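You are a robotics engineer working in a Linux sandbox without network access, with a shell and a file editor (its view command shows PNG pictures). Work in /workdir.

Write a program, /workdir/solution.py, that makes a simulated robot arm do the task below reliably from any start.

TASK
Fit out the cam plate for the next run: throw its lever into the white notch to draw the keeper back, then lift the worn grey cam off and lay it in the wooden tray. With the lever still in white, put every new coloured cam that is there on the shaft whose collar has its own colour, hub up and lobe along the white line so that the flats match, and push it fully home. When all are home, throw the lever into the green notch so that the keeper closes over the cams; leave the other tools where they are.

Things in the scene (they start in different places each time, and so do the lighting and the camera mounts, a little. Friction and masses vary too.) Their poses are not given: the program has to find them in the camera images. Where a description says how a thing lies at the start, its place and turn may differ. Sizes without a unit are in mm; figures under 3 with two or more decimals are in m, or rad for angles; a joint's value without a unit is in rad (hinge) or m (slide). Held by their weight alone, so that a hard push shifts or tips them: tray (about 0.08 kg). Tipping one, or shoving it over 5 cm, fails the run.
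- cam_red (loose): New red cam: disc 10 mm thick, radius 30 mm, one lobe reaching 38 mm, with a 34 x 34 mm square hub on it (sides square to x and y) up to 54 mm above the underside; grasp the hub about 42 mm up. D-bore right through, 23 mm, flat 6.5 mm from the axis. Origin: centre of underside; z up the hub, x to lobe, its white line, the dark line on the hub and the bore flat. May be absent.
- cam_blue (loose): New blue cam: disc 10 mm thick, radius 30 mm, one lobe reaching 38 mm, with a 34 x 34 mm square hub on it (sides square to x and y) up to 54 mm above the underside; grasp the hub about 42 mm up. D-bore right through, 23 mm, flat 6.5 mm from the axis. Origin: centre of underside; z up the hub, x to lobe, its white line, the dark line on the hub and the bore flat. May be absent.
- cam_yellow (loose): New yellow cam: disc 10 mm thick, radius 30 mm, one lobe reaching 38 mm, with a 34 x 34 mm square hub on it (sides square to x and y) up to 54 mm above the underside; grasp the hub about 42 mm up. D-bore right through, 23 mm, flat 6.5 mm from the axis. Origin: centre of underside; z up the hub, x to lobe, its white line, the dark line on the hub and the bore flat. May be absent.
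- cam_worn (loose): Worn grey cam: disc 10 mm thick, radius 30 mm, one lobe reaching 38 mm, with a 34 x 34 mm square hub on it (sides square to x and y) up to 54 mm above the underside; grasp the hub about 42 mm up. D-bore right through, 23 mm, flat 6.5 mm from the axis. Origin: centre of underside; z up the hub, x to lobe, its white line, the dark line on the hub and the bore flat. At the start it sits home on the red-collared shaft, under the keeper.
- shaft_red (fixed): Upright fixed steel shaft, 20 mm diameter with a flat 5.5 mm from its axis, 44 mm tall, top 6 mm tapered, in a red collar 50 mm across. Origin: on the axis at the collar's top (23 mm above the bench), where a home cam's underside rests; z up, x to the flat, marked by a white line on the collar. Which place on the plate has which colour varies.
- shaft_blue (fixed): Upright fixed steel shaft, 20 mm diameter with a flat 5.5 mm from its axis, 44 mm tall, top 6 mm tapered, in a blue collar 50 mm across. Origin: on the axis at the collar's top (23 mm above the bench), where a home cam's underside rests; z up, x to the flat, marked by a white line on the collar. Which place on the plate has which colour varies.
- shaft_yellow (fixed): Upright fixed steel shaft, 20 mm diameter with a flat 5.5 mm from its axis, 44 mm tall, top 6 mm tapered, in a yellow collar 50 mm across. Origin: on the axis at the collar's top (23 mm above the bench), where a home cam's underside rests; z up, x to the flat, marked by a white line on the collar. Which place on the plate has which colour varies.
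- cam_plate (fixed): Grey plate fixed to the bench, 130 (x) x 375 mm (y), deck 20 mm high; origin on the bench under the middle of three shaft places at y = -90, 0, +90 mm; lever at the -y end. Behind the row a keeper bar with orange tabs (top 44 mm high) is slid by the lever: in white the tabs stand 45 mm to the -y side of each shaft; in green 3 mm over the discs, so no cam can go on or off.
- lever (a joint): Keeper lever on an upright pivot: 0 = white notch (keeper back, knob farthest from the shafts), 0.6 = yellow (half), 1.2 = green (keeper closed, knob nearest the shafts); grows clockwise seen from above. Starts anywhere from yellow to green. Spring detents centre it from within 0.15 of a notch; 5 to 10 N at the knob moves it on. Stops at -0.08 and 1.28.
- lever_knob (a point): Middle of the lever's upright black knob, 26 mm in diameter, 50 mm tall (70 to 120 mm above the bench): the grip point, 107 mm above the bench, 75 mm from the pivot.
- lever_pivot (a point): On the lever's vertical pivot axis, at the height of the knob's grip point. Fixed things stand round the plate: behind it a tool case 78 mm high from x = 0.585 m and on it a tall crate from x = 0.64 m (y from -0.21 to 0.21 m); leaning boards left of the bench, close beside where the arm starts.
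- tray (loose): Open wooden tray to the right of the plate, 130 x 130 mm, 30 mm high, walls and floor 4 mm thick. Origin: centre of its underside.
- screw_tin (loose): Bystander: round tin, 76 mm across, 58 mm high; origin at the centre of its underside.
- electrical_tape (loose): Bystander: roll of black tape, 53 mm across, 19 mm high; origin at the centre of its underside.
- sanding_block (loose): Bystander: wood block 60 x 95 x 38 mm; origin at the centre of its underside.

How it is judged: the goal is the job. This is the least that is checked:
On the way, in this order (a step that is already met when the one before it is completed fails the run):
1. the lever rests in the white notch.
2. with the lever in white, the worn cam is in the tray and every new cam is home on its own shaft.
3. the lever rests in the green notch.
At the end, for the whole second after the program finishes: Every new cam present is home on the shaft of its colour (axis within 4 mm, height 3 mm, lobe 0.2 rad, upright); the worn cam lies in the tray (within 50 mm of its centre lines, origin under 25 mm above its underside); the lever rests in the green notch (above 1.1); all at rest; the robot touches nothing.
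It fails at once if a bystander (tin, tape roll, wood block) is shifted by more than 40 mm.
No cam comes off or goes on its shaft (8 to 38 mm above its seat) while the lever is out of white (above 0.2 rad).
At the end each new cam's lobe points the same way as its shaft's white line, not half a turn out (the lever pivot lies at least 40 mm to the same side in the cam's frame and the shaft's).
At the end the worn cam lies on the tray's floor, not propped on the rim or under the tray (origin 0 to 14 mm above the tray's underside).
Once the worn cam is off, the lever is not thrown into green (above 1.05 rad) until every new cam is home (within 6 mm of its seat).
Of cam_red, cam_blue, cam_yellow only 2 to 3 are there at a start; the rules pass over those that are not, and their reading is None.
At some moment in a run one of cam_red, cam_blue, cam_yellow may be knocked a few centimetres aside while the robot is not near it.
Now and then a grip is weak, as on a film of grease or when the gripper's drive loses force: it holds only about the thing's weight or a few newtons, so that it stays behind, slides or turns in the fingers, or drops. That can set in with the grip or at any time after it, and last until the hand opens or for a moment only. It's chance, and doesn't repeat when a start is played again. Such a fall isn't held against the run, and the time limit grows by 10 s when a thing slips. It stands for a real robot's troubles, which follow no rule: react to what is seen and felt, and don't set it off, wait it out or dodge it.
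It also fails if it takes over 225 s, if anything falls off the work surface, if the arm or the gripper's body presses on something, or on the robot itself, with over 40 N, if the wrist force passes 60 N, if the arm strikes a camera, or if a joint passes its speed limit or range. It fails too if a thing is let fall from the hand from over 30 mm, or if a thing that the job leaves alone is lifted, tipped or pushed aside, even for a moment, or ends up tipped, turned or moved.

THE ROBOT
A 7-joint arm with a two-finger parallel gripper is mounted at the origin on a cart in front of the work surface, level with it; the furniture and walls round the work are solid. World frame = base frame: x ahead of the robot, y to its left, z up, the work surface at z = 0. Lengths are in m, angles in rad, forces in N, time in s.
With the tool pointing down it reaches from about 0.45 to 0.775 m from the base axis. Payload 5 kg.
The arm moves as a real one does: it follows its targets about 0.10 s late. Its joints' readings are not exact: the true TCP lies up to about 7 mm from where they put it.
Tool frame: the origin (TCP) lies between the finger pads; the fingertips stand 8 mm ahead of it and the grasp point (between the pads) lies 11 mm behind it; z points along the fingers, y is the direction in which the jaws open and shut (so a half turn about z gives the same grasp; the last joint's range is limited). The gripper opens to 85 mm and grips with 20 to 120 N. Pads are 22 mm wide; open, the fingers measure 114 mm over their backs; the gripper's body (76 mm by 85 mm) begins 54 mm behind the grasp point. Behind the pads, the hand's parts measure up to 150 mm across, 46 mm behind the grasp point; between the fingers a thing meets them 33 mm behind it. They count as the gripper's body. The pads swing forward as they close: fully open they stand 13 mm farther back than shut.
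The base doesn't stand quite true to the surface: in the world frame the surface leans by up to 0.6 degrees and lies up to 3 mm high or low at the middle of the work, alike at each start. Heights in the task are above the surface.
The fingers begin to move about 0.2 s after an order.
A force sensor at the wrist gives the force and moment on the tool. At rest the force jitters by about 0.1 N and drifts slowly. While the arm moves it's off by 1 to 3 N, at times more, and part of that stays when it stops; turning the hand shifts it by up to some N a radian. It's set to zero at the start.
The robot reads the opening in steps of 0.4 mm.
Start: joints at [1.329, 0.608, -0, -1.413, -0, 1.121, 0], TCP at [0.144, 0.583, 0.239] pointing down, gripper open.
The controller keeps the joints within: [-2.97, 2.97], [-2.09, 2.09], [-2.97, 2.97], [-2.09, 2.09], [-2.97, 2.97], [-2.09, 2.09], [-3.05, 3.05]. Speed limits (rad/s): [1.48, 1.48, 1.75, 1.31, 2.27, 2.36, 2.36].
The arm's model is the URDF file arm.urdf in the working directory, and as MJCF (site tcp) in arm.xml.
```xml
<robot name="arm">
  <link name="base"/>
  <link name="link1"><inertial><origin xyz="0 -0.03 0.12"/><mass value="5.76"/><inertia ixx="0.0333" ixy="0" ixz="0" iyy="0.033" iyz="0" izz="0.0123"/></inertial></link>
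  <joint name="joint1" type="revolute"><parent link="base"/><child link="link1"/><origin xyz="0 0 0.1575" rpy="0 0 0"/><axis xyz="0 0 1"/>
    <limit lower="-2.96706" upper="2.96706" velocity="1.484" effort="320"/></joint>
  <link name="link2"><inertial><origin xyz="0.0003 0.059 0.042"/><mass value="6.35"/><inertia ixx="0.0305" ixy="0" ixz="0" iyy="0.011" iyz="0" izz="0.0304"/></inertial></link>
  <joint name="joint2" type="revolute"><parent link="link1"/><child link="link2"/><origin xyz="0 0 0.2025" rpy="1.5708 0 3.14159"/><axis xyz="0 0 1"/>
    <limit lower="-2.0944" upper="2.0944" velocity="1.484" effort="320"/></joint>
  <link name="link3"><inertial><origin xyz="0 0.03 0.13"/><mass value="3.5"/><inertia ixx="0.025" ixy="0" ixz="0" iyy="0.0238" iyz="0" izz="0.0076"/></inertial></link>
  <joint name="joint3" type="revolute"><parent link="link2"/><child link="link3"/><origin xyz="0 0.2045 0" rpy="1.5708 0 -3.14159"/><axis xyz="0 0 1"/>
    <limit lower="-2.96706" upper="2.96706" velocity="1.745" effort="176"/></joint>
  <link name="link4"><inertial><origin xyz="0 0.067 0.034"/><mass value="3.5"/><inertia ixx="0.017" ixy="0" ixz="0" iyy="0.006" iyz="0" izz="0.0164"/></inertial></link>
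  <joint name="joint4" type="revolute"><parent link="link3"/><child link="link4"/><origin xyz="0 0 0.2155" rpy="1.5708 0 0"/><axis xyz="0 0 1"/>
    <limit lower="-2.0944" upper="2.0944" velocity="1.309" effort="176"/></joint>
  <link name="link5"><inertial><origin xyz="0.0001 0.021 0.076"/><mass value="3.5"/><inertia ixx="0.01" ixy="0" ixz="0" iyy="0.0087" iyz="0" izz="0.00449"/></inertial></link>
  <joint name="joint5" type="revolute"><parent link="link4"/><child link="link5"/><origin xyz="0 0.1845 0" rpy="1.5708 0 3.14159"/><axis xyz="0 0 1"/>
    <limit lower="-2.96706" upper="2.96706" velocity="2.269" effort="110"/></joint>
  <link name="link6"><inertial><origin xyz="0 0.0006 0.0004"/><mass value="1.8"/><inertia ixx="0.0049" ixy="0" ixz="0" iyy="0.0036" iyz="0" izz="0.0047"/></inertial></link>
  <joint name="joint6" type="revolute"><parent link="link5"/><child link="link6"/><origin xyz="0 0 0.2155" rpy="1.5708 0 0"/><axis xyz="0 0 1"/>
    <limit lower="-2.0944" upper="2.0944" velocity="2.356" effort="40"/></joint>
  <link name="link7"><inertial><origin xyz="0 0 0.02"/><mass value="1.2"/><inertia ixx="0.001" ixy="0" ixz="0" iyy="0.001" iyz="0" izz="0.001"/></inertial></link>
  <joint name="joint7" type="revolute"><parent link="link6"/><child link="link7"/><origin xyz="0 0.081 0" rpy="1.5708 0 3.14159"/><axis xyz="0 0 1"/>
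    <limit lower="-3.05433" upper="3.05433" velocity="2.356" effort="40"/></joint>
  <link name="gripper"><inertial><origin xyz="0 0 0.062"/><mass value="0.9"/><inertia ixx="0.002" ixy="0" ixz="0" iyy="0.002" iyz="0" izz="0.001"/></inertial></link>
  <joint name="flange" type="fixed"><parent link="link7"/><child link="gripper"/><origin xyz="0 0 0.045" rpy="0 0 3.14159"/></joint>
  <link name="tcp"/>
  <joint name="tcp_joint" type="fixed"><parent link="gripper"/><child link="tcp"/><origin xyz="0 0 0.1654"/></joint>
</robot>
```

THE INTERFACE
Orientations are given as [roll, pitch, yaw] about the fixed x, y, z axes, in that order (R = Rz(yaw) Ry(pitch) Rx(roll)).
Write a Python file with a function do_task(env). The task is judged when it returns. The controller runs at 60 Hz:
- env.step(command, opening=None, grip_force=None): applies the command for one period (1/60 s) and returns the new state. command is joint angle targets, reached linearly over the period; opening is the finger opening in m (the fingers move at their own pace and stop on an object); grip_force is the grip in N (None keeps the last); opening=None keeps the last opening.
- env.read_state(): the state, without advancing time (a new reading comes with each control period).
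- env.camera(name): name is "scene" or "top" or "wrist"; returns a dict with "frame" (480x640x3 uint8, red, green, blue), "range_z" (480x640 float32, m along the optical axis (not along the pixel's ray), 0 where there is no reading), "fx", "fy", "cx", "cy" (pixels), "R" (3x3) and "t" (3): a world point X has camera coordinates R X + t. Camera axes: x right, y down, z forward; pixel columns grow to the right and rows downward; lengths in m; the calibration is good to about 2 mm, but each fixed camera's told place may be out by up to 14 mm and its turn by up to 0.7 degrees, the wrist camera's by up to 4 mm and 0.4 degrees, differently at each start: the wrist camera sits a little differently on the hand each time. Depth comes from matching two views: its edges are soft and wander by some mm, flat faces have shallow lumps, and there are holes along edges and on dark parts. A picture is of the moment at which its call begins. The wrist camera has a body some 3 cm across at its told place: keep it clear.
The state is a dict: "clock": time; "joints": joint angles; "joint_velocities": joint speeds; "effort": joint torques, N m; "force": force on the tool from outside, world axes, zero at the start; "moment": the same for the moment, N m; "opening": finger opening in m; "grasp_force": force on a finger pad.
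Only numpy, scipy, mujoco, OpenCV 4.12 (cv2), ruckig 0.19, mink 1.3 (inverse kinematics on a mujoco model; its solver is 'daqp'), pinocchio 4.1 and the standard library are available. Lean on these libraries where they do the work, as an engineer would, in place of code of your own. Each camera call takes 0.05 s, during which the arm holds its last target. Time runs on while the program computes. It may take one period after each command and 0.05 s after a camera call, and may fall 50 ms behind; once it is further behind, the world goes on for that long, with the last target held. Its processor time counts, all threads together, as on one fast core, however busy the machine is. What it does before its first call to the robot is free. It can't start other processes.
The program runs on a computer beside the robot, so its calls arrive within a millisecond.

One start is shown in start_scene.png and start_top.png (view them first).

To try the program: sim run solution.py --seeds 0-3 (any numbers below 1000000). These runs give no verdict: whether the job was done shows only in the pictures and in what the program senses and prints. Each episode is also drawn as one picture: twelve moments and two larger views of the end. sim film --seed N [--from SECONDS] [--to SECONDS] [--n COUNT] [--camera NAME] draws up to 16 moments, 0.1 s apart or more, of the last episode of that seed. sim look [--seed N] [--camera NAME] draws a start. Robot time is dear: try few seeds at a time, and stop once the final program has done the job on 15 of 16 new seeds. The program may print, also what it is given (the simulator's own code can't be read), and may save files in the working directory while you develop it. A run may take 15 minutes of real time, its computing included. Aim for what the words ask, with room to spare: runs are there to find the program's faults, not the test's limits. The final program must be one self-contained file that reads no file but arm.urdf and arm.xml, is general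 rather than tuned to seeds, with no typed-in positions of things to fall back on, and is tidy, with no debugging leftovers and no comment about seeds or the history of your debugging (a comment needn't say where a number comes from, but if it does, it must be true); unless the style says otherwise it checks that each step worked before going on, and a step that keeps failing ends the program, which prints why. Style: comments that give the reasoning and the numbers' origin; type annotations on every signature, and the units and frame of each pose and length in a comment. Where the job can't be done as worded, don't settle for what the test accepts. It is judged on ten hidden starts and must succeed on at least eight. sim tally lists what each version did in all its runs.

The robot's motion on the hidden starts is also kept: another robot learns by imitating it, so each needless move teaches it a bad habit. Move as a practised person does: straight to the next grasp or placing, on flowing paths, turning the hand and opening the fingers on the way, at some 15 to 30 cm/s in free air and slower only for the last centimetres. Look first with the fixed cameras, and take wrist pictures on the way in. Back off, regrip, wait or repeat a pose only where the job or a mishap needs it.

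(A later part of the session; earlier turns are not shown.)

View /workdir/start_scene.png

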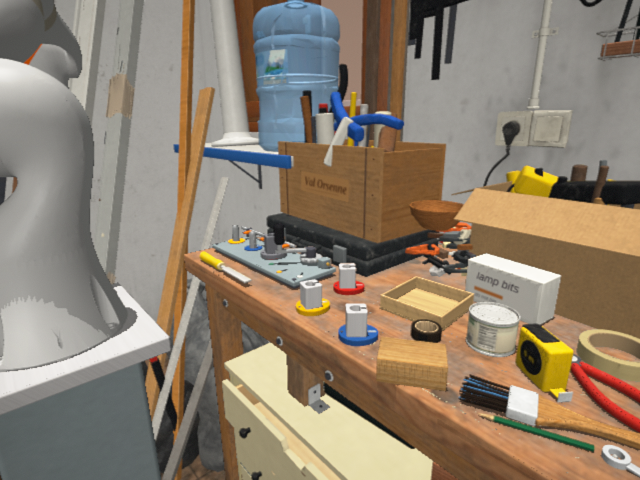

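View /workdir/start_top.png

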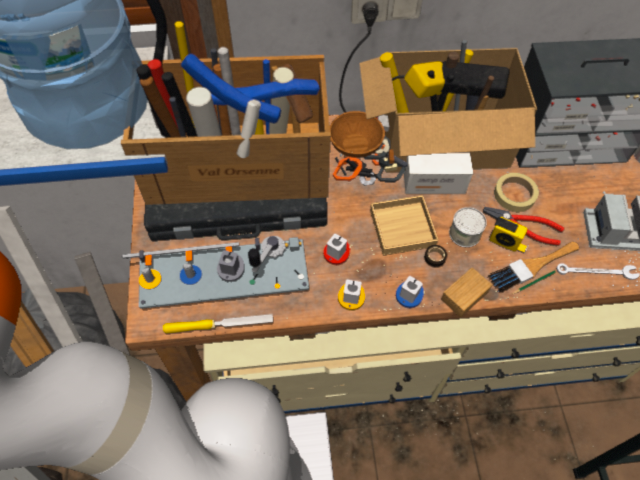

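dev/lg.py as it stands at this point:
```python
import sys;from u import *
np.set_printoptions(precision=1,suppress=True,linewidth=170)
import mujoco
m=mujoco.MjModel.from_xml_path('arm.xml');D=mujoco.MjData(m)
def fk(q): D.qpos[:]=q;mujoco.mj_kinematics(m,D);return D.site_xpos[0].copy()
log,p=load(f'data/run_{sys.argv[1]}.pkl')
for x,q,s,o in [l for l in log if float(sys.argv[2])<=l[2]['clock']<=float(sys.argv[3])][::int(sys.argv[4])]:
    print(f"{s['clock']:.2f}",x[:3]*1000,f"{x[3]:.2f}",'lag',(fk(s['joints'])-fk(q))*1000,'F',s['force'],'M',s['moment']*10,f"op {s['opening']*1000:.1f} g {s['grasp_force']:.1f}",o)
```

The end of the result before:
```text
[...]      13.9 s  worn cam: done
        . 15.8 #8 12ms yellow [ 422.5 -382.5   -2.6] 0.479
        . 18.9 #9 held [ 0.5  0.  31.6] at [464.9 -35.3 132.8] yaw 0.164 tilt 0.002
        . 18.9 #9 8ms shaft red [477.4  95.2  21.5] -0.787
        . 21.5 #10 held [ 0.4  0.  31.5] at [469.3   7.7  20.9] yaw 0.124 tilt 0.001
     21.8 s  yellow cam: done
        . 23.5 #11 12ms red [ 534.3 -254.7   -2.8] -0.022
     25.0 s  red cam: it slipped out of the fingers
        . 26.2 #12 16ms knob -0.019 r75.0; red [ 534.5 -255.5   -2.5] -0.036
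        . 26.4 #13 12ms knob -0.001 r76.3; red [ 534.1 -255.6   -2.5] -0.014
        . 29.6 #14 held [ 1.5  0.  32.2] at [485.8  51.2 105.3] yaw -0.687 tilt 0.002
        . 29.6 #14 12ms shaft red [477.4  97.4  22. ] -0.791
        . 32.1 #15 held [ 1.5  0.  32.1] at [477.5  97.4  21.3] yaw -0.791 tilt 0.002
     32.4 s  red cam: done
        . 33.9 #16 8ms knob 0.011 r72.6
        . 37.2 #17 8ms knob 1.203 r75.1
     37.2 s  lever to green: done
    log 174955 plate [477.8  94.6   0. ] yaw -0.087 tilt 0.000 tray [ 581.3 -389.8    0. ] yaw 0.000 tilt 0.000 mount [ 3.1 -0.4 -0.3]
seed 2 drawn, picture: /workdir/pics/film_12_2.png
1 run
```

```bash
cd /workdir; python dev/lg.py 174955 12.5 13.9 2 | cut -c1-120;  python dev/lg.py 174955 19.5 21.7 2;python dev/lg.py 174955 24.2 25.5 2
```

View /workdir/pics/film_12_2.png

```text
12.51 [ 569.3 -389.8   46.5] -1.15 lag [-0.2  0.2 10.8] F [ 0.3 -1.2 -2.6] M [-0.2  0.1  0. ] op 33.3 g 39.8 0.0
12.54 [ 569.3 -389.8   44.6] -1.15 lag [-0.2  0.2  8.4] F [-0.2 -0.5 -3.7] M [-0.1  0.1 -0. ] op 33.3 g 39.8 0.0
12.57 [ 569.3 -389.8   43.4] -1.15 lag [-0.2  0.2  6. ] F [ 0.1 -0.1 -4. ] M [-0.1  0.   0. ] op 33.3 g 39.8 0.0
12.61 [ 569.3 -389.8   42.7] -1.15 lag [-0.3  0.2  4.1] F [-0.2 -0.8 -3.4] M [-0.1  0.1  0. ] op 33.3 g 39.8 0.0
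12.64 [ 569.3 -389.8   42.2] -1.15 lag [-0.2  0.2  2.6] F [-0.6 -0.5 -2.2] M [-0.1  0.1  0.1] op 33.3 g 39.8 0.0
12.68 [ 569.3 -389.8   41.9] -1.15 lag [-0.2  0.2  1.7] F [-0.5 -0.3 -2.1] M [-0.2  0.1 -0. ] op 33.3 g 39.8 0.0
12.71 [ 569.3 -389.8   41.5] -1.15 lag [-0.2  0.2  1.2] F [-0.2 -0.4 -1.6] M [-0.1  0.1  0. ] op 33.3 g 39.8 0.0
12.74 [ 569.3 -389.8   41.1] -1.15 lag [-0.1  0.1  1.1] F [ 0.  -0.  -1.6] M [-0.2  0.   0.1] op 33.3 g 39.8 0.0
12.78 [ 569.3 -389.8   40.7] -1.15 lag [-0.1  0.1  1.1] F [ 0.   0.3 -1.7] M [-0.1  0.  -0.1] op 33.3 g 39.8 0.0
12.81 [ 569.3 -389.8   40.3] -1.15 lag [-0.1  0.1  1. ] F [-0.4 -0.1 -1.2] M [-0.1  0.   0. ] op 33.3 g 39.8 0.0
12.84 [ 569.3 -389.8   39.9] -1.15 lag [-0.1  0.   1. ] F [-0.3  0.1 -1.3] M [-0.1  0.1  0. ] op 33.3 g 39.8 0.0
12.88 [ 569.3 -389.8   39.5] -1.15 lag [-0.1  0.   1. ] F [-0.5  0.1 -1.3] M [-0.2  0.  -0. ] op 33.3 g 39.8 0.0
12.91 [ 569.3 -389.8   39.1] -1.15 lag [-0.1  0.1  1. ] F [-0.3 -0.2 -1.7] M [-0.1  0.1 -0. ] op 33.3 g 39.8 0.0
12.94 [ 569.3 -389.8   38.7] -1.15 lag [-0.   0.   1.1] F [-0.3 -0.3 -1.5] M [-0.1  0.1  0. ] op 33.3 g 39.8 0.0
12.97 [ 569.3 -389.8   38.3] -1.15 lag [-0.   0.1  1. ] F [-0.3 -0.2 -1.6] M [-0.   0.1  0.1] op 33.3 g 39.8 0.0
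13.01 [ 569.3 -389.8   37.9] -1.15 lag [-0.   0.1  1. ] F [-0.2 -0.  -1.7] M [-0.1  0.1  0. ] op 33.3 g 39.8 0.0
13.04 [ 569.3 -389.8   37.5] -1.15 lag [-0.   0.1  1.1] F [-0.1 -0.  -1.7] M [-0.1  0.  -0. ] op 33.3 g 39.8 0.0
13.07 [ 569.3 -389.8   37.1] -1.15 lag [-0.   0.1  1.1] F [ 0.  -0.3 -1.5] M [-0.1  0.1  0. ] op 33.3 g 39.8 0.0
13.11 [ 569.3 -389.8   36.7] -1.15 lag [-0.1  0.   1. ] F [ 0.1 -0.3 -1.4] M [-0.   0.1  0.1] op 33.3 g 39.8 0.0
13.14 [ 569.3 -389.8   36.3] -1.15 lag [-0.   0.1  1.1] F [-0.2 -0.2 -1.3] M [-0.1  0.1 -0. ] op 33.3 g 39.8 0.0
13.18 [ 569.3 -389.8   35.9] -1.15 lag [-0.   0.   1.1] F [-0.4 -0.4 -1.4] M [-0.1  0.2 -0. ] op 33.3 g 39.8 0.0
13.21 [ 569.3 -389.8   35.5] -1.15 lag [-0.1  0.1  1. ] F [-0.4 -0.3 -1.7] M [-0.1  0.1  0.1] op 33.3 g 39.8 0.0
13.24 [ 569.3 -389.8   35.1] -1.15 lag [-0.1  0.   1. ] F [-0.4 -0.2 -1.7] M [-0.1  0.  -0. ] op 33.3 g 39.8 0.0
13.28 [ 569.3 -389.8   34.7] -1.15 lag [-0.1  0.1  1. ] F [-0.2  0.3 -1.3] M [-0.1  0.1  0. ] op 33.3 g 39.8 0.0
13.31 [ 569.3 -389.8   34.3] -1.15 lag [-0.   0.1  1. ] F [-0.3  0.2 -1.6] M [-0.1  0.1  0. ] op 33.3 g 39.8 0.0
13.34 [ 569.3 -389.8   33.9] -1.15 lag [-0.1  0.   1. ] F [-0.1 -0.3 -1.7] M [-0.1  0.1  0. ] op 33.3 g 39.8 0.0
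13.38 [ 569.3 -389.8   33.5] -1.15 lag [-0.1  0.   1. ] F [ 0.  -0.3 -1.7] M [-0.1  0.1  0. ] op 33.3 g 39.8 0.0
13.41 [ 569.3 -389.8   33.1] -1.15 lag [-0.1  0.   1. ] F [-0.3 -0.4 -1.8] M [-0.1  0.1  0. ] op 33.3 g 39.8 0.0
13.44 [ 569.3 -389.8   32.7] -1.15 lag [-0.   0.   1.1] F [-0.4 -0.3 -1.7] M [-0.   0.1  0. ] op 33.3 g 39.8 0.0
13.47 [ 569.3 -389.8   32.3] -1.15 lag [-0.   0.1  1. ] F [-0.2 -0.2 -1.6] M [-0.1  0.  -0. ] op 33.3 g 39.8 0.0
13.51 [ 569.3 -389.8   31.9] -1.15 lag [-0.1  0.   1. ] F [-0.4  0.  -1.3] M [-0.1  0.   0.1] op 33.3 g 39.8 0.0
13.54 [ 569.3 -389.8   31.5] -1.15 lag [-0.   0.   1.1] F [-0.7  0.  -1.5] M [-0.2  0.1 -0. ] op 33.3 g 39.8 0.0
13.57 [ 569.3 -389.8   31.1] -1.15 lag [-0.   0.1  1.1] F [-0.4 -0.2 -1.8] M [-0.1 -0.1 -0. ] op 33.3 g 39.8 0.0
13.61 [ 569.3 -389.8   30.7] -1.15 lag [-0.1  0.1  1.1] F [-2.   3.1 10.6] M [ 3.7  4.9 -0.5] op 33.3 g 41.5 0.0
13.64 [ 569.3 -389.8   32.2] -1.15 lag [ 0.1 -0.  -0.5] F [-2.3  2.6 17.3] M [ 1.7  8.7 -0.7] op 33.3 g 42.3 0.0
13.72 [ 569.3 -389.7   32.2] -1.15 lag [ 0.  -0.  -0.2] F [-0.1 -0.1 -2. ] M [-0.1  0.  -0. ] op 33.3 g 39.8 0.054
13.76 [ 569.3 -389.7   32.2] -1.15 lag [-0.  -0.  -0.2] F [ 0.1 -0.1 -1.8] M [-0.1  0.1 -0. ] op 33.3 g 39.8 0.054
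13.79 [ 569.3 -389.7   32.2] -1.15 lag [-0.  -0.  -0.1] F [ 0.1 -0.3 -1.9] M [-0.1  0.1  0. ] op 33.3 g 39.8 0.054
13.82 [ 569.3 -389.7   32.2] -1.15 lag [-0.   0.  -0.1] F [ 0.1 -0.3 -1.8] M [-0.1  0.2  0. ] op 33.3 g 39.8 0.054
13.86 [ 569.3 -389.7   32.2] -1.15 lag [-0.1  0.  -0.1] F [ 0.2 -0.2 -1.9] M [-0.   0.1  0. ] op 33.3 g 39.8 0.054
13.89 [ 569.3 -389.7   32.2] -1.15 lag [-0.   0.  -0.1] F [ 0.1 -0.2 -1.9] M [-0.1  0.   0. ] op 33.3 g 39.8 0.054
19.51 [468.8   7.7 102.8] 0.12 lag [-0.2  0.   4.4] F [-0.1 -0.7 -3.2] M [-0.  0. -0.] op 33.3 g 40.5 0.0
19.54 [468.8   7.7 102.4] 0.12 lag [-0.2  0.   3. ] F [-0.3  0.1 -3.2] M [ 0.1  0.1 -0.1] op 33.3 g 40.5 0.0
19.57 [468.8   7.7 102.1] 0.12 lag [-0.2  0.   2. ] F [-0.4 -0.3 -2.8] M [ 0.   0.1 -0.1] op 33.3 g 40.5 0.0
19.61 [468.8   7.7 101.7] 0.12 lag [-0.2  0.   1.4] F [-0.4 -0.6 -2. ] M [ 0.  0. -0.] op 33.3 g 40.5 0.0
19.64 [468.8   7.7 101.3] 0.12 lag [-0.1 -0.   1.2] F [-0.2 -0.4 -2. ] M [ 0.   0.1 -0.1] op 33.3 g 40.5 0.0
19.68 [468.8   7.7 100.8] 0.12 lag [-0.1 -0.   1.2] F [-0.2 -0.4 -1.7] M [ 0.1  0.1 -0. ] op 33.3 g 40.5 0.0
19.71 [468.8   7.7 100.2] 0.12 lag [-0.1 -0.   1.4] F [-0.2 -0.7 -1.4] M [ 0.1  0.1 -0. ] op 33.3 g 40.5 0.0
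19.74 [468.8   7.7  99.6] 0.12 lag [-0.1 -0.   1.5] F [-0.2 -0.3 -1.6] M [ 0.  0. -0.] op 33.3 g 40.5 0.0
19.77 [468.8   7.7  99. ] 0.12 lag [-0.1  0.   1.6] F [ 0.3 -0.4 -1.3] M [0.  0.1 0. ] op 33.3 g 40.5 0.0
19.81 [468.8   7.7  98.4] 0.12 lag [-0.1  0.   1.6] F [-0.1 -0.1 -1.6] M [0.1 0.1 0. ] op 33.3 g 40.5 0.0
19.84 [468.8   7.7  97.8] 0.12 lag [-0.1  0.   1.6] F [-0.3 -0.6 -1.5] M [ 0.1  0.1 -0. ] op 33.3 g 40.5 0.0
19.88 [468.8   7.7  97.2] 0.12 lag [-0.1  0.   1.6] F [-0.4 -0.  -1.7] M [ 0.1  0.  -0.1] op 33.3 g 40.5 0.0
19.91 [468.8   7.7  96.6] 0.12 lag [-0.   0.   1.7] F [-0.3 -0.1 -2.1] M [0.1 0.1 0. ] op 33.3 g 40.5 0.0
19.94 [468.8   7.7  96. ] 0.12 lag [-0.1  0.   1.7] F [ 0.1  0.2 -1.9] M [-0.1 -0.   0. ] op 33.3 g 40.5 0.0
19.98 [468.8   7.7  95.4] 0.12 lag [-0.1  0.   1.6] F [-0.  -0.3 -1.8] M [0.1 0.1 0. ] op 33.3 g 40.5 0.0
20.01 [468.8   7.7  94.8] 0.12 lag [-0.1 -0.   1.6] F [-0.3 -0.7 -1.8] M [0.1 0.1 0. ] op 33.3 g 40.5 0.0
20.04 [468.8   7.7  94.2] 0.12 lag [-0.1  0.   1.6] F [-0.3 -0.2 -1.7] M [0.1 0.1 0. ] op 33.3 g 40.5 0.0
20.07 [468.8   7.7  93.6] 0.12 lag [-0.1  0.   1.6] F [-0.3 -0.5 -1.7] M [ 0.1  0.  -0.1] op 33.3 g 40.5 0.0
20.11 [468.8   7.7  93. ] 0.12 lag [-0.1  0.   1.7] F [-0.4 -0.3 -1.7] M [ 0.1  0.  -0.1] op 33.3 g 40.5 0.0
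20.14 [468.8   7.7  92.4] 0.12 lag [-0.1  0.   1.6] F [-0.  -0.1 -1.5] M [ 0.   0.1 -0.1] op 33.3 g 40.5 0.0
20.18 [468.8   7.7  91.8] 0.12 lag [-0.   0.1  1.7] F [-0.1 -0.3 -1.9] M [ 0.1  0.  -0.1] op 33.3 g 40.5 0.0
20.21 [468.8   7.7  91.2] 0.12 lag [-0.   0.   1.7] F [-0.2  0.1 -1.8] M [ 0.1 -0.   0. ] op 33.3 g 40.5 0.0
20.24 [468.8   7.7  90.6] 0.12 lag [-0.1  0.1  1.7] F [-0.  -0.1 -1.8] M [ 0. -0.  0.] op 33.3 g 40.5 0.0
20.27 [468.8   7.7  90. ] 0.12 lag [-0.   0.   1.7] F [-0.1 -0.1 -1.8] M [ 0.   0.1 -0.1] op 33.3 g 40.5 0.0
20.31 [468.8   7.7  89.2] 0.12 lag [-0.1  0.   1.9] F [ 0.  -0.4 -1.4] M [ 0.1  0.  -0. ] op 33.3 g 40.5 0.0
20.34 [468.8   7.7  88. ] 0.12 lag [-0.1  0.1  2.4] F [ 0.  -0.7 -1.5] M [ 0.   0.1 -0.1] op 33.3 g 40.5 0.0
20.38 [468.8   7.7  86.4] 0.12 lag [-0.1  0.   3.2] F [ 0.1 -0.2 -1.7] M [ 0.1  0.1 -0. ] op 33.3 g 40.5 0.0
20.41 [468.8   7.7  84.3] 0.12 lag [-0.   0.   4.4] F [-0.1 -0.4 -1.1] M [ 0.1  0.  -0.1] op 33.3 g 40.5 0.0
20.44 [468.8   7.7  82. ] 0.12 lag [-0.   0.1  5.3] F [ 0.  -0.1 -0.2] M [0.  0.1 0. ] op 33.3 g 40.5 0.0
20.48 [468.8   7.7  79.6] 0.12 lag [-0.   0.   5.9] F [ 0.4  0.1 -1. ] M [0.1 0.1 0. ] op 33.3 g 40.5 0.0
20.51 [468.8   7.7  77.3] 0.12 lag [-0.   0.1  6.2] F [-0.9 -0.2 -1.7] M [ 0.1 -0.   0. ] op 33.3 g 40.5 0.0
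20.54 [468.8   7.7  75. ] 0.12 lag [0.  0.1 6.4] F [-0.1 -0.2 -2.2] M [ 0.1  0.1 -0. ] op 33.3 g 40.5 0.0
20.57 [468.8   7.7  72.6] 0.12 lag [-0.   0.1  6.5] F [-0.5 -0.2 -2.4] M [ 0.1  0.1 -0. ] op 33.3 g 40.5 0.0
20.61 [468.8   7.7  70.3] 0.12 lag [-0.   0.1  6.5] F [ 0.   0.6 -1.5] M [-0.  0. -0.] op 33.3 g 40.5 0.0
20.64 [468.8   7.7  68. ] 0.12 lag [-0.1  0.1  6.5] F [-0.1  0.3 -1.6] M [ 0.1  0.1 -0. ] op 33.3 g 40.5 0.0
20.68 [468.8   7.7  65.6] 0.12 lag [-0.1  0.1  6.5] F [-0.1  0.3 -1.6] M [ 0.   0.1 -0.1] op 33.3 g 40.5 0.0
20.71 [468.8   7.7  63.4] 0.12 lag [-0.1  0.1  6.4] F [ 0.6  0.3 -1.9] M [ 0.   0.1 -0.1] op 33.3 g 40.5 0.0
20.74 [468.8   7.7  61.6] 0.12 lag [-0.1  0.1  5.9] F [-0.1  0.1 -1.4] M [ 0.   0.  -0.2] op 33.3 g 40.5 0.0
20.77 [468.8   7.7  60.2] 0.12 lag [-0.1  0.1  5.1] F [ 0.1  0.1 -2.1] M [ 0.1  0.  -0. ] op 33.3 g 40.5 0.0
20.81 [468.8   7.7  59. ] 0.12 lag [-0.1  0.1  4.3] F [-0.5 -0.1 -2.4] M [ 0.1  0.1 -0.1] op 33.3 g 40.5 0.0
20.84 [468.8   7.7  58.1] 0.12 lag [-0.1  0.   3.5] F [-0.5 -0.5 -2.2] M [ 0.1  0.  -0. ] op 33.3 g 40.5 0.0
20.88 [468.8   7.7  57.3] 0.12 lag [-0.1  0.   2.9] F [-0.2 -0.5 -2.1] M [ 0.  0. -0.] op 33.3 g 40.5 0.0
20.91 [468.8   7.7  56.7] 0.12 lag [-0.1  0.   2.3] F [-0.4 -0.3 -1.6] M [-0.   0.1 -0.1] op 33.3 g 40.5 0.0
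20.94 [468.8   7.7  56.2] 0.12 lag [-0.1  0.   1.9] F [-0.4 -0.4 -1.9] M [ 0.1  0.1 -0. ] op 33.3 g 40.5 0.0
20.98 [468.8   7.7  55.8] 0.12 lag [-0.1  0.   1.5] F [ 0.2 -0.2 -1.8] M [-0.  0.  0.] op 33.3 g 40.5 0.0
21.01 [468.8   7.7  55.5] 0.12 lag [-0.1  0.   1.2] F [ 0.2  0.2 -1.6] M [-0.  0. -0.] op 33.3 g 40.5 0.0
21.04 [468.8   7.7  55.3] 0.12 lag [-0.1  0.   1. ] F [-0.1  0.5 -1.6] M [ 0.1  0.1 -0. ] op 33.3 g 40.5 0.0
21.07 [468.8   7.7  55. ] 0.12 lag [-0.1  0.   0.8] F [ 0.1  0.4 -1.7] M [0.1 0.  0. ] op 33.3 g 40.5 0.0
21.11 [468.8   7.7  54.7] 0.12 lag [-0.1  0.   0.8] F [-0.1  0.2 -1.6] M [0.1 0.  0. ] op 33.3 g 40.5 0.0
21.14 [468.8   7.7  54.5] 0.12 lag [-0.  -0.   0.7] F [-0.2 -0.1 -1.7] M [ 0.   0.1 -0. ] op 33.3 g 40.5 0.0
21.18 [468.8   7.7  54.2] 0.12 lag [-0.   0.   0.7] F [-0.4 -0.1 -1.4] M [ 0.   0.1 -0.1] op 33.3 g 40.5 0.0
21.21 [468.8   7.7  53.9] 0.12 lag [-0.1  0.   0.7] F [-0.5 -0.2 -1.3] M [ 0. -0. -0.] op 33.3 g 40.5 0.0
21.24 [468.8   7.7  53.7] 0.12 lag [-0.1 -0.   0.7] F [-0.5  0.2 -1.7] M [ 0.1  0.  -0.1] op 33.3 g 40.5 0.0
21.27 [468.8   7.7  53.4] 0.12 lag [-0.  -0.   0.7] F [-0.3  0.2 -1.6] M [-0.   0.  -0.1] op 33.3 g 40.5 0.0
21.31 [468.8   7.7  53.1] 0.12 lag [-0.1  0.   0.7] F [-0.2  0.2 -1.7] M [ 0.1  0.1 -0. ] op 33.3 g 40.5 0.0
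21.34 [468.8   7.7  52.9] 0.12 lag [-0.  -0.   0.7] F [-0.2 -0.1 -1.5] M [0.1 0.1 0. ] op 33.3 g 40.5 0.0
21.38 [468.8   7.7  52.6] 0.12 lag [-0.   0.   0.7] F [-0.1  0.1 -1.7] M [0.1 0.1 0. ] op 33.3 g 40.5 0.0
21.41 [468.8   7.7  52.3] 0.12 lag [-0.1 -0.   0.7] F [-0.  -0.4 -1.9] M [0.1 0.  0. ] op 33.3 g 40.5 0.0
21.44 [468.8   7.7  52.1] 0.12 lag [-0.   0.   0.7] F [-0.1 -0.4 -1.8] M [0.  0.1 0. ] op 33.3 g 40.5 0.0
21.48 [468.8   7.7  51.8] 0.12 lag [-0.1  0.   0.7] F [-1.7 -0.9  6. ] M [-0.8  2.4  0.1] op 33.3 g 41.6 0.0
21.51 [468.7   7.6  52.8] 0.12 lag [ 0.  -0.  -0.4] F [-4.2 -0.8 23.4] M [2.3 7.7 0.2] op 33.3 g 43.7 0.0
21.59 [468.7   7.6  52.8] 0.12 lag [ 0.1  0.  -0.2] F [-0.2 -0.4 -1.5] M [ 0.1  0.1 -0. ] op 33.3 g 40.5 0.054
21.62 [468.7   7.6  52.8] 0.12 lag [ 0.  -0.  -0.1] F [-0.1 -0.2 -1.5] M [ 0.1  0.1 -0. ] op 33.3 g 40.5 0.054
21.66 [468.7   7.6  52.8] 0.12 lag [-0.   0.  -0.1] F [-0.  -0.4 -1.4] M [ 0.   0.1 -0. ] op 33.3 g 40.5 0.054
21.69 [468.7   7.6  52.8] 0.12 lag [ 0. -0. -0.] F [-0.  -0.3 -1.4] M [0.  0.1 0. ] op 33.3 g 40.5 0.054
24.21 [ 534.3 -254.7   28.7] 1.55 lag [-0.2  0.1  5.2] F [ 0.4 -0.4 -1. ] M [-0.   0.1 -0. ] op 54.1 g 0.0 0.0
24.24 [ 534.3 -254.7   28.3] 1.55 lag [-0.2  0.1  3.3] F [-0.1 -0.2 -1.1] M [-0. -0. -0.] op 54.1 g 0.0 0.0
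24.27 [ 534.3 -254.7   28.2] 1.55 lag [-0.2  0.1  1.8] F [ 0.  -0.7 -1.2] M [-0.   0.1 -0.1] op 54.1 g 0.0 0.0
24.31 [ 534.3 -254.7   28.2] 1.55 lag [-0.2  0.1  0.9] F [-0.2 -0.6 -1.1] M [-0.   0.1 -0.1] op 54.1 g 0.0 0.0
24.34 [ 534.3 -254.7   28.2] 1.55 lag [-0.1  0.1  0.4] F [-0.3 -0.5 -0.4] M [-0.  0. -0.] op 54.1 g 0.0 0.0
24.38 [ 534.3 -254.7   28.2] 1.55 lag [-0.1  0.   0.2] F [ 0.2 -0.5 -0.4] M [-0.   0.  -0.1] op 50.3 g 0.0 0.0
24.41 [ 534.3 -254.7   28.2] 1.55 lag [-0.   0.   0.1] F [ 0.  -0.5 -0.2] M [ 0.   0.1 -0. ] op 45.7 g 0.0 0.0
24.44 [ 534.3 -254.7   28.2] 1.55 lag [-0.  0.  0.] F [ 0.1 -0.4 -0.1] M [-0.1  0.  -0.1] op 40.8 g 0.0 0.0
24.48 [ 534.3 -254.7   28.2] 1.55 lag [-0.  0. -0.] F [ 0.1 -0.4  0. ] M [ 0.   0.1 -0.1] op 35.9 g 0.0 0.0
24.51 [ 534.3 -254.7   28.2] 1.55 lag [ 0.1 -0.   0.1] F [ 1.8 -1.   3. ] M [-0.3 -0.6 -0.1] op 33.3 g 40.7 0.0
24.54 [ 534.3 -254.7   28.2] 1.55 lag [ 0.1 -0.   0.1] F [ 0.7 -0.3  5.2] M [ 0.  -0.3 -0.1] op 33.3 g 41.4 0.0
24.57 [ 534.3 -254.7   28.2] 1.55 lag [ 0.1 -0.1  0.1] F [ 0.4 -0.3  4.5] M [ 0.2  0.8 -0.1] op 33.3 g 41.3 0.0
24.61 [ 534.3 -254.7   28.3] 1.55 lag [ 0.1 -0.1  0. ] F [ 0.3 -0.4  4.4] M [ 0.1  0.6 -0. ] op 33.3 g 41.3 0.0
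24.64 [ 534.3 -254.7   28.7] 1.55 lag [ 0.1 -0.  -0.3] F [ 0.5 -0.5  3.2] M [-0.1  0.  -0. ] op 33.3 g 41.2 0.0
24.68 [ 534.3 -254.7   29.5] 1.55 lag [ 0.1 -0.  -1.1] F [ 0.3 -0.6 -1.5] M [-0.1 -0.1  0. ] op 33.3 g 40.5 0.0
24.71 [ 534.3 -254.7   31. ] 1.55 lag [ 0.  -0.  -2.4] F [-0.4 -0.7 -2.3] M [-0.1  0.1 -0. ] op 33.3 g 39.9 0.0
24.74 [ 534.3 -254.7   33.3] 1.55 lag [-0.  -0.  -4.1] F [-0.2 -0.2 -2.8] M [-0.1  0.1 -0. ] op 33.3 g 39.9 0.0
24.77 [ 534.3 -254.7   36.6] 1.55 lag [-0.1  0.  -6.4] F [ 0.1  0.  -2.6] M [-0.   0.1  0. ] op 34.0 g 12.2 0.0
24.81 [ 534.3 -254.7   40.9] 1.55 lag [-0.1  0.  -8.8] F [-0.5  0.3 -2.3] M [ 0.1 -1.2 -0. ] op 34.0 g 5.1 0.0
24.84 [ 534.3 -254.7   46. ] 1.55 lag [ -0.1  -0.  -11.3] F [ 0.   0.7 -2.2] M [-0.1 -0.2  0.1] op 34.0 g 3.7 0.0
24.88 [ 534.3 -254.7   51.8] 1.55 lag [ -0.1  -0.  -13.5] F [ 0.5  0.2 -1.7] M [-0.1 -0.3 -0.1] op 34.0 g 3.3 0.0
24.91 [ 534.3 -254.7   58.1] 1.55 lag [ -0.   -0.1 -15.4] F [ 0.   0.7 -1.9] M [-0.1 -0.3 -0. ] op 34.0 g 2.8 0.0
24.94 [ 534.3 -254.7   64.6] 1.55 lag [  0.   -0.1 -16.8] F [ 0.4  1.2 -2.3] M [-0.1 -0.   0.1] op 34.0 g 2.3 0.0
24.98 [ 534.3 -254.7   71.3] 1.55 lag [  0.   -0.1 -17.8] F [-0.4  0.9 -1.4] M [ 0.   0.4 -0. ] op 34.0 g 1.6 0.0
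25.01 [ 534.3 -254.7   78. ] 1.55 lag [  0.1  -0.2 -18.3] F [-0.3  1.3 -0.9] M [-0.   0.1 -0. ] op 32.9 g 0.0 0.0
25.04 [ 534.3 -254.6   84.6] 1.55 lag [  0.1  -0.3 -18.6] F [-0.9  0.6 -1. ] M [-0.1  0.  -0. ] op 27.6 g 0.0 0.0
25.07 [ 534.3 -254.3   90.5] 1.55 lag [  0.2  -0.6 -17.9] F [-0.1 -0.6 -0.4] M [-0.1  0.1  0. ] op 22.3 g 0.0 0.0
25.11 [ 534.2 -253.9   95.4] 1.55 lag [  0.3  -1.  -16.2] F [-0.3 -0.8 -0.3] M [-0.2  0.1 -0. ] op 17.0 g 0.0 0.0
25.14 [ 534.1 -253.3   99.2] 1.55 lag [  0.4  -1.5 -13.9] F [0.6 0.7 0.4] M [-0.2  0.1  0. ] op 11.7 g 0.0 0.0
25.18 [ 534.  -252.7  102. ] 1.54 lag [  0.5  -1.7 -11.3] F [ 0.4 -0.1  1.1] M [-0.1  0.  -0. ] op 6.4 g 0.0 0.0
25.21 [ 533.9 -252.3  103.8] 1.54 lag [ 0.5 -1.6 -8.5] F [0.3 0.1 1.4] M [-0.1  0.1 -0. ] op 1.1 g 0.0 0.0
25.24 [ 533.9 -252.1  104.6] 1.54 lag [ 0.5 -1.3 -5.7] F [ 0.6 -0.3  1.5] M [0.  0.1 0. ] op 0.0 g 0.0 0.0
25.27 [ 533.9 -252.1  104.6] 1.54 lag [ 0.4 -0.8 -3.1] F [-0.2 -0.3  1.4] M [ 0.1  0.1 -0.1] op 0.0 g 0.0 0.054
25.31 [ 533.9 -252.1  104.6] 1.54 lag [ 0.3 -0.4 -1.5] F [0.2 0.3 0.6] M [0.1 0.1 0. ] op 0.0 g 0.0 0.054
25.34 [ 533.9 -252.1  104.6] 1.54 lag [ 0.2 -0.2 -0.7] F [-0.1 -0.6  0.2] M [0.1 0.2 0. ] op 0.0 g 0.0 0.054
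25.38 [ 533.9 -252.1  104.6] 1.54 lag [ 0.2 -0.1 -0.3] F [-0.3 -0.1  0.3] M [ 0.   0.1 -0. ] op 0.0 g 0.0 0.054
25.41 [ 533.9 -252.1  104.6] 1.54 lag [ 0.1 -0.1 -0.1] F [-0.4 -0.   0.1] M [ 0.  0. -0.] op 0.0 g 0.0 0.054
25.44 [ 533.9 -252.1  104.6] 1.54 lag [ 0.1 -0.1 -0. ] F [-0.2 -0.1  0.1] M [-0.   0.  -0.1] op 0.0 g 0.0 0.054
25.48 [ 533.9 -252.1  104.6] 1.54 lag [ 0. -0. -0.] F [-0.5 -0.2  0.2] M [-0.  0. -0.] op 1.5 g 0.0 0.054
```

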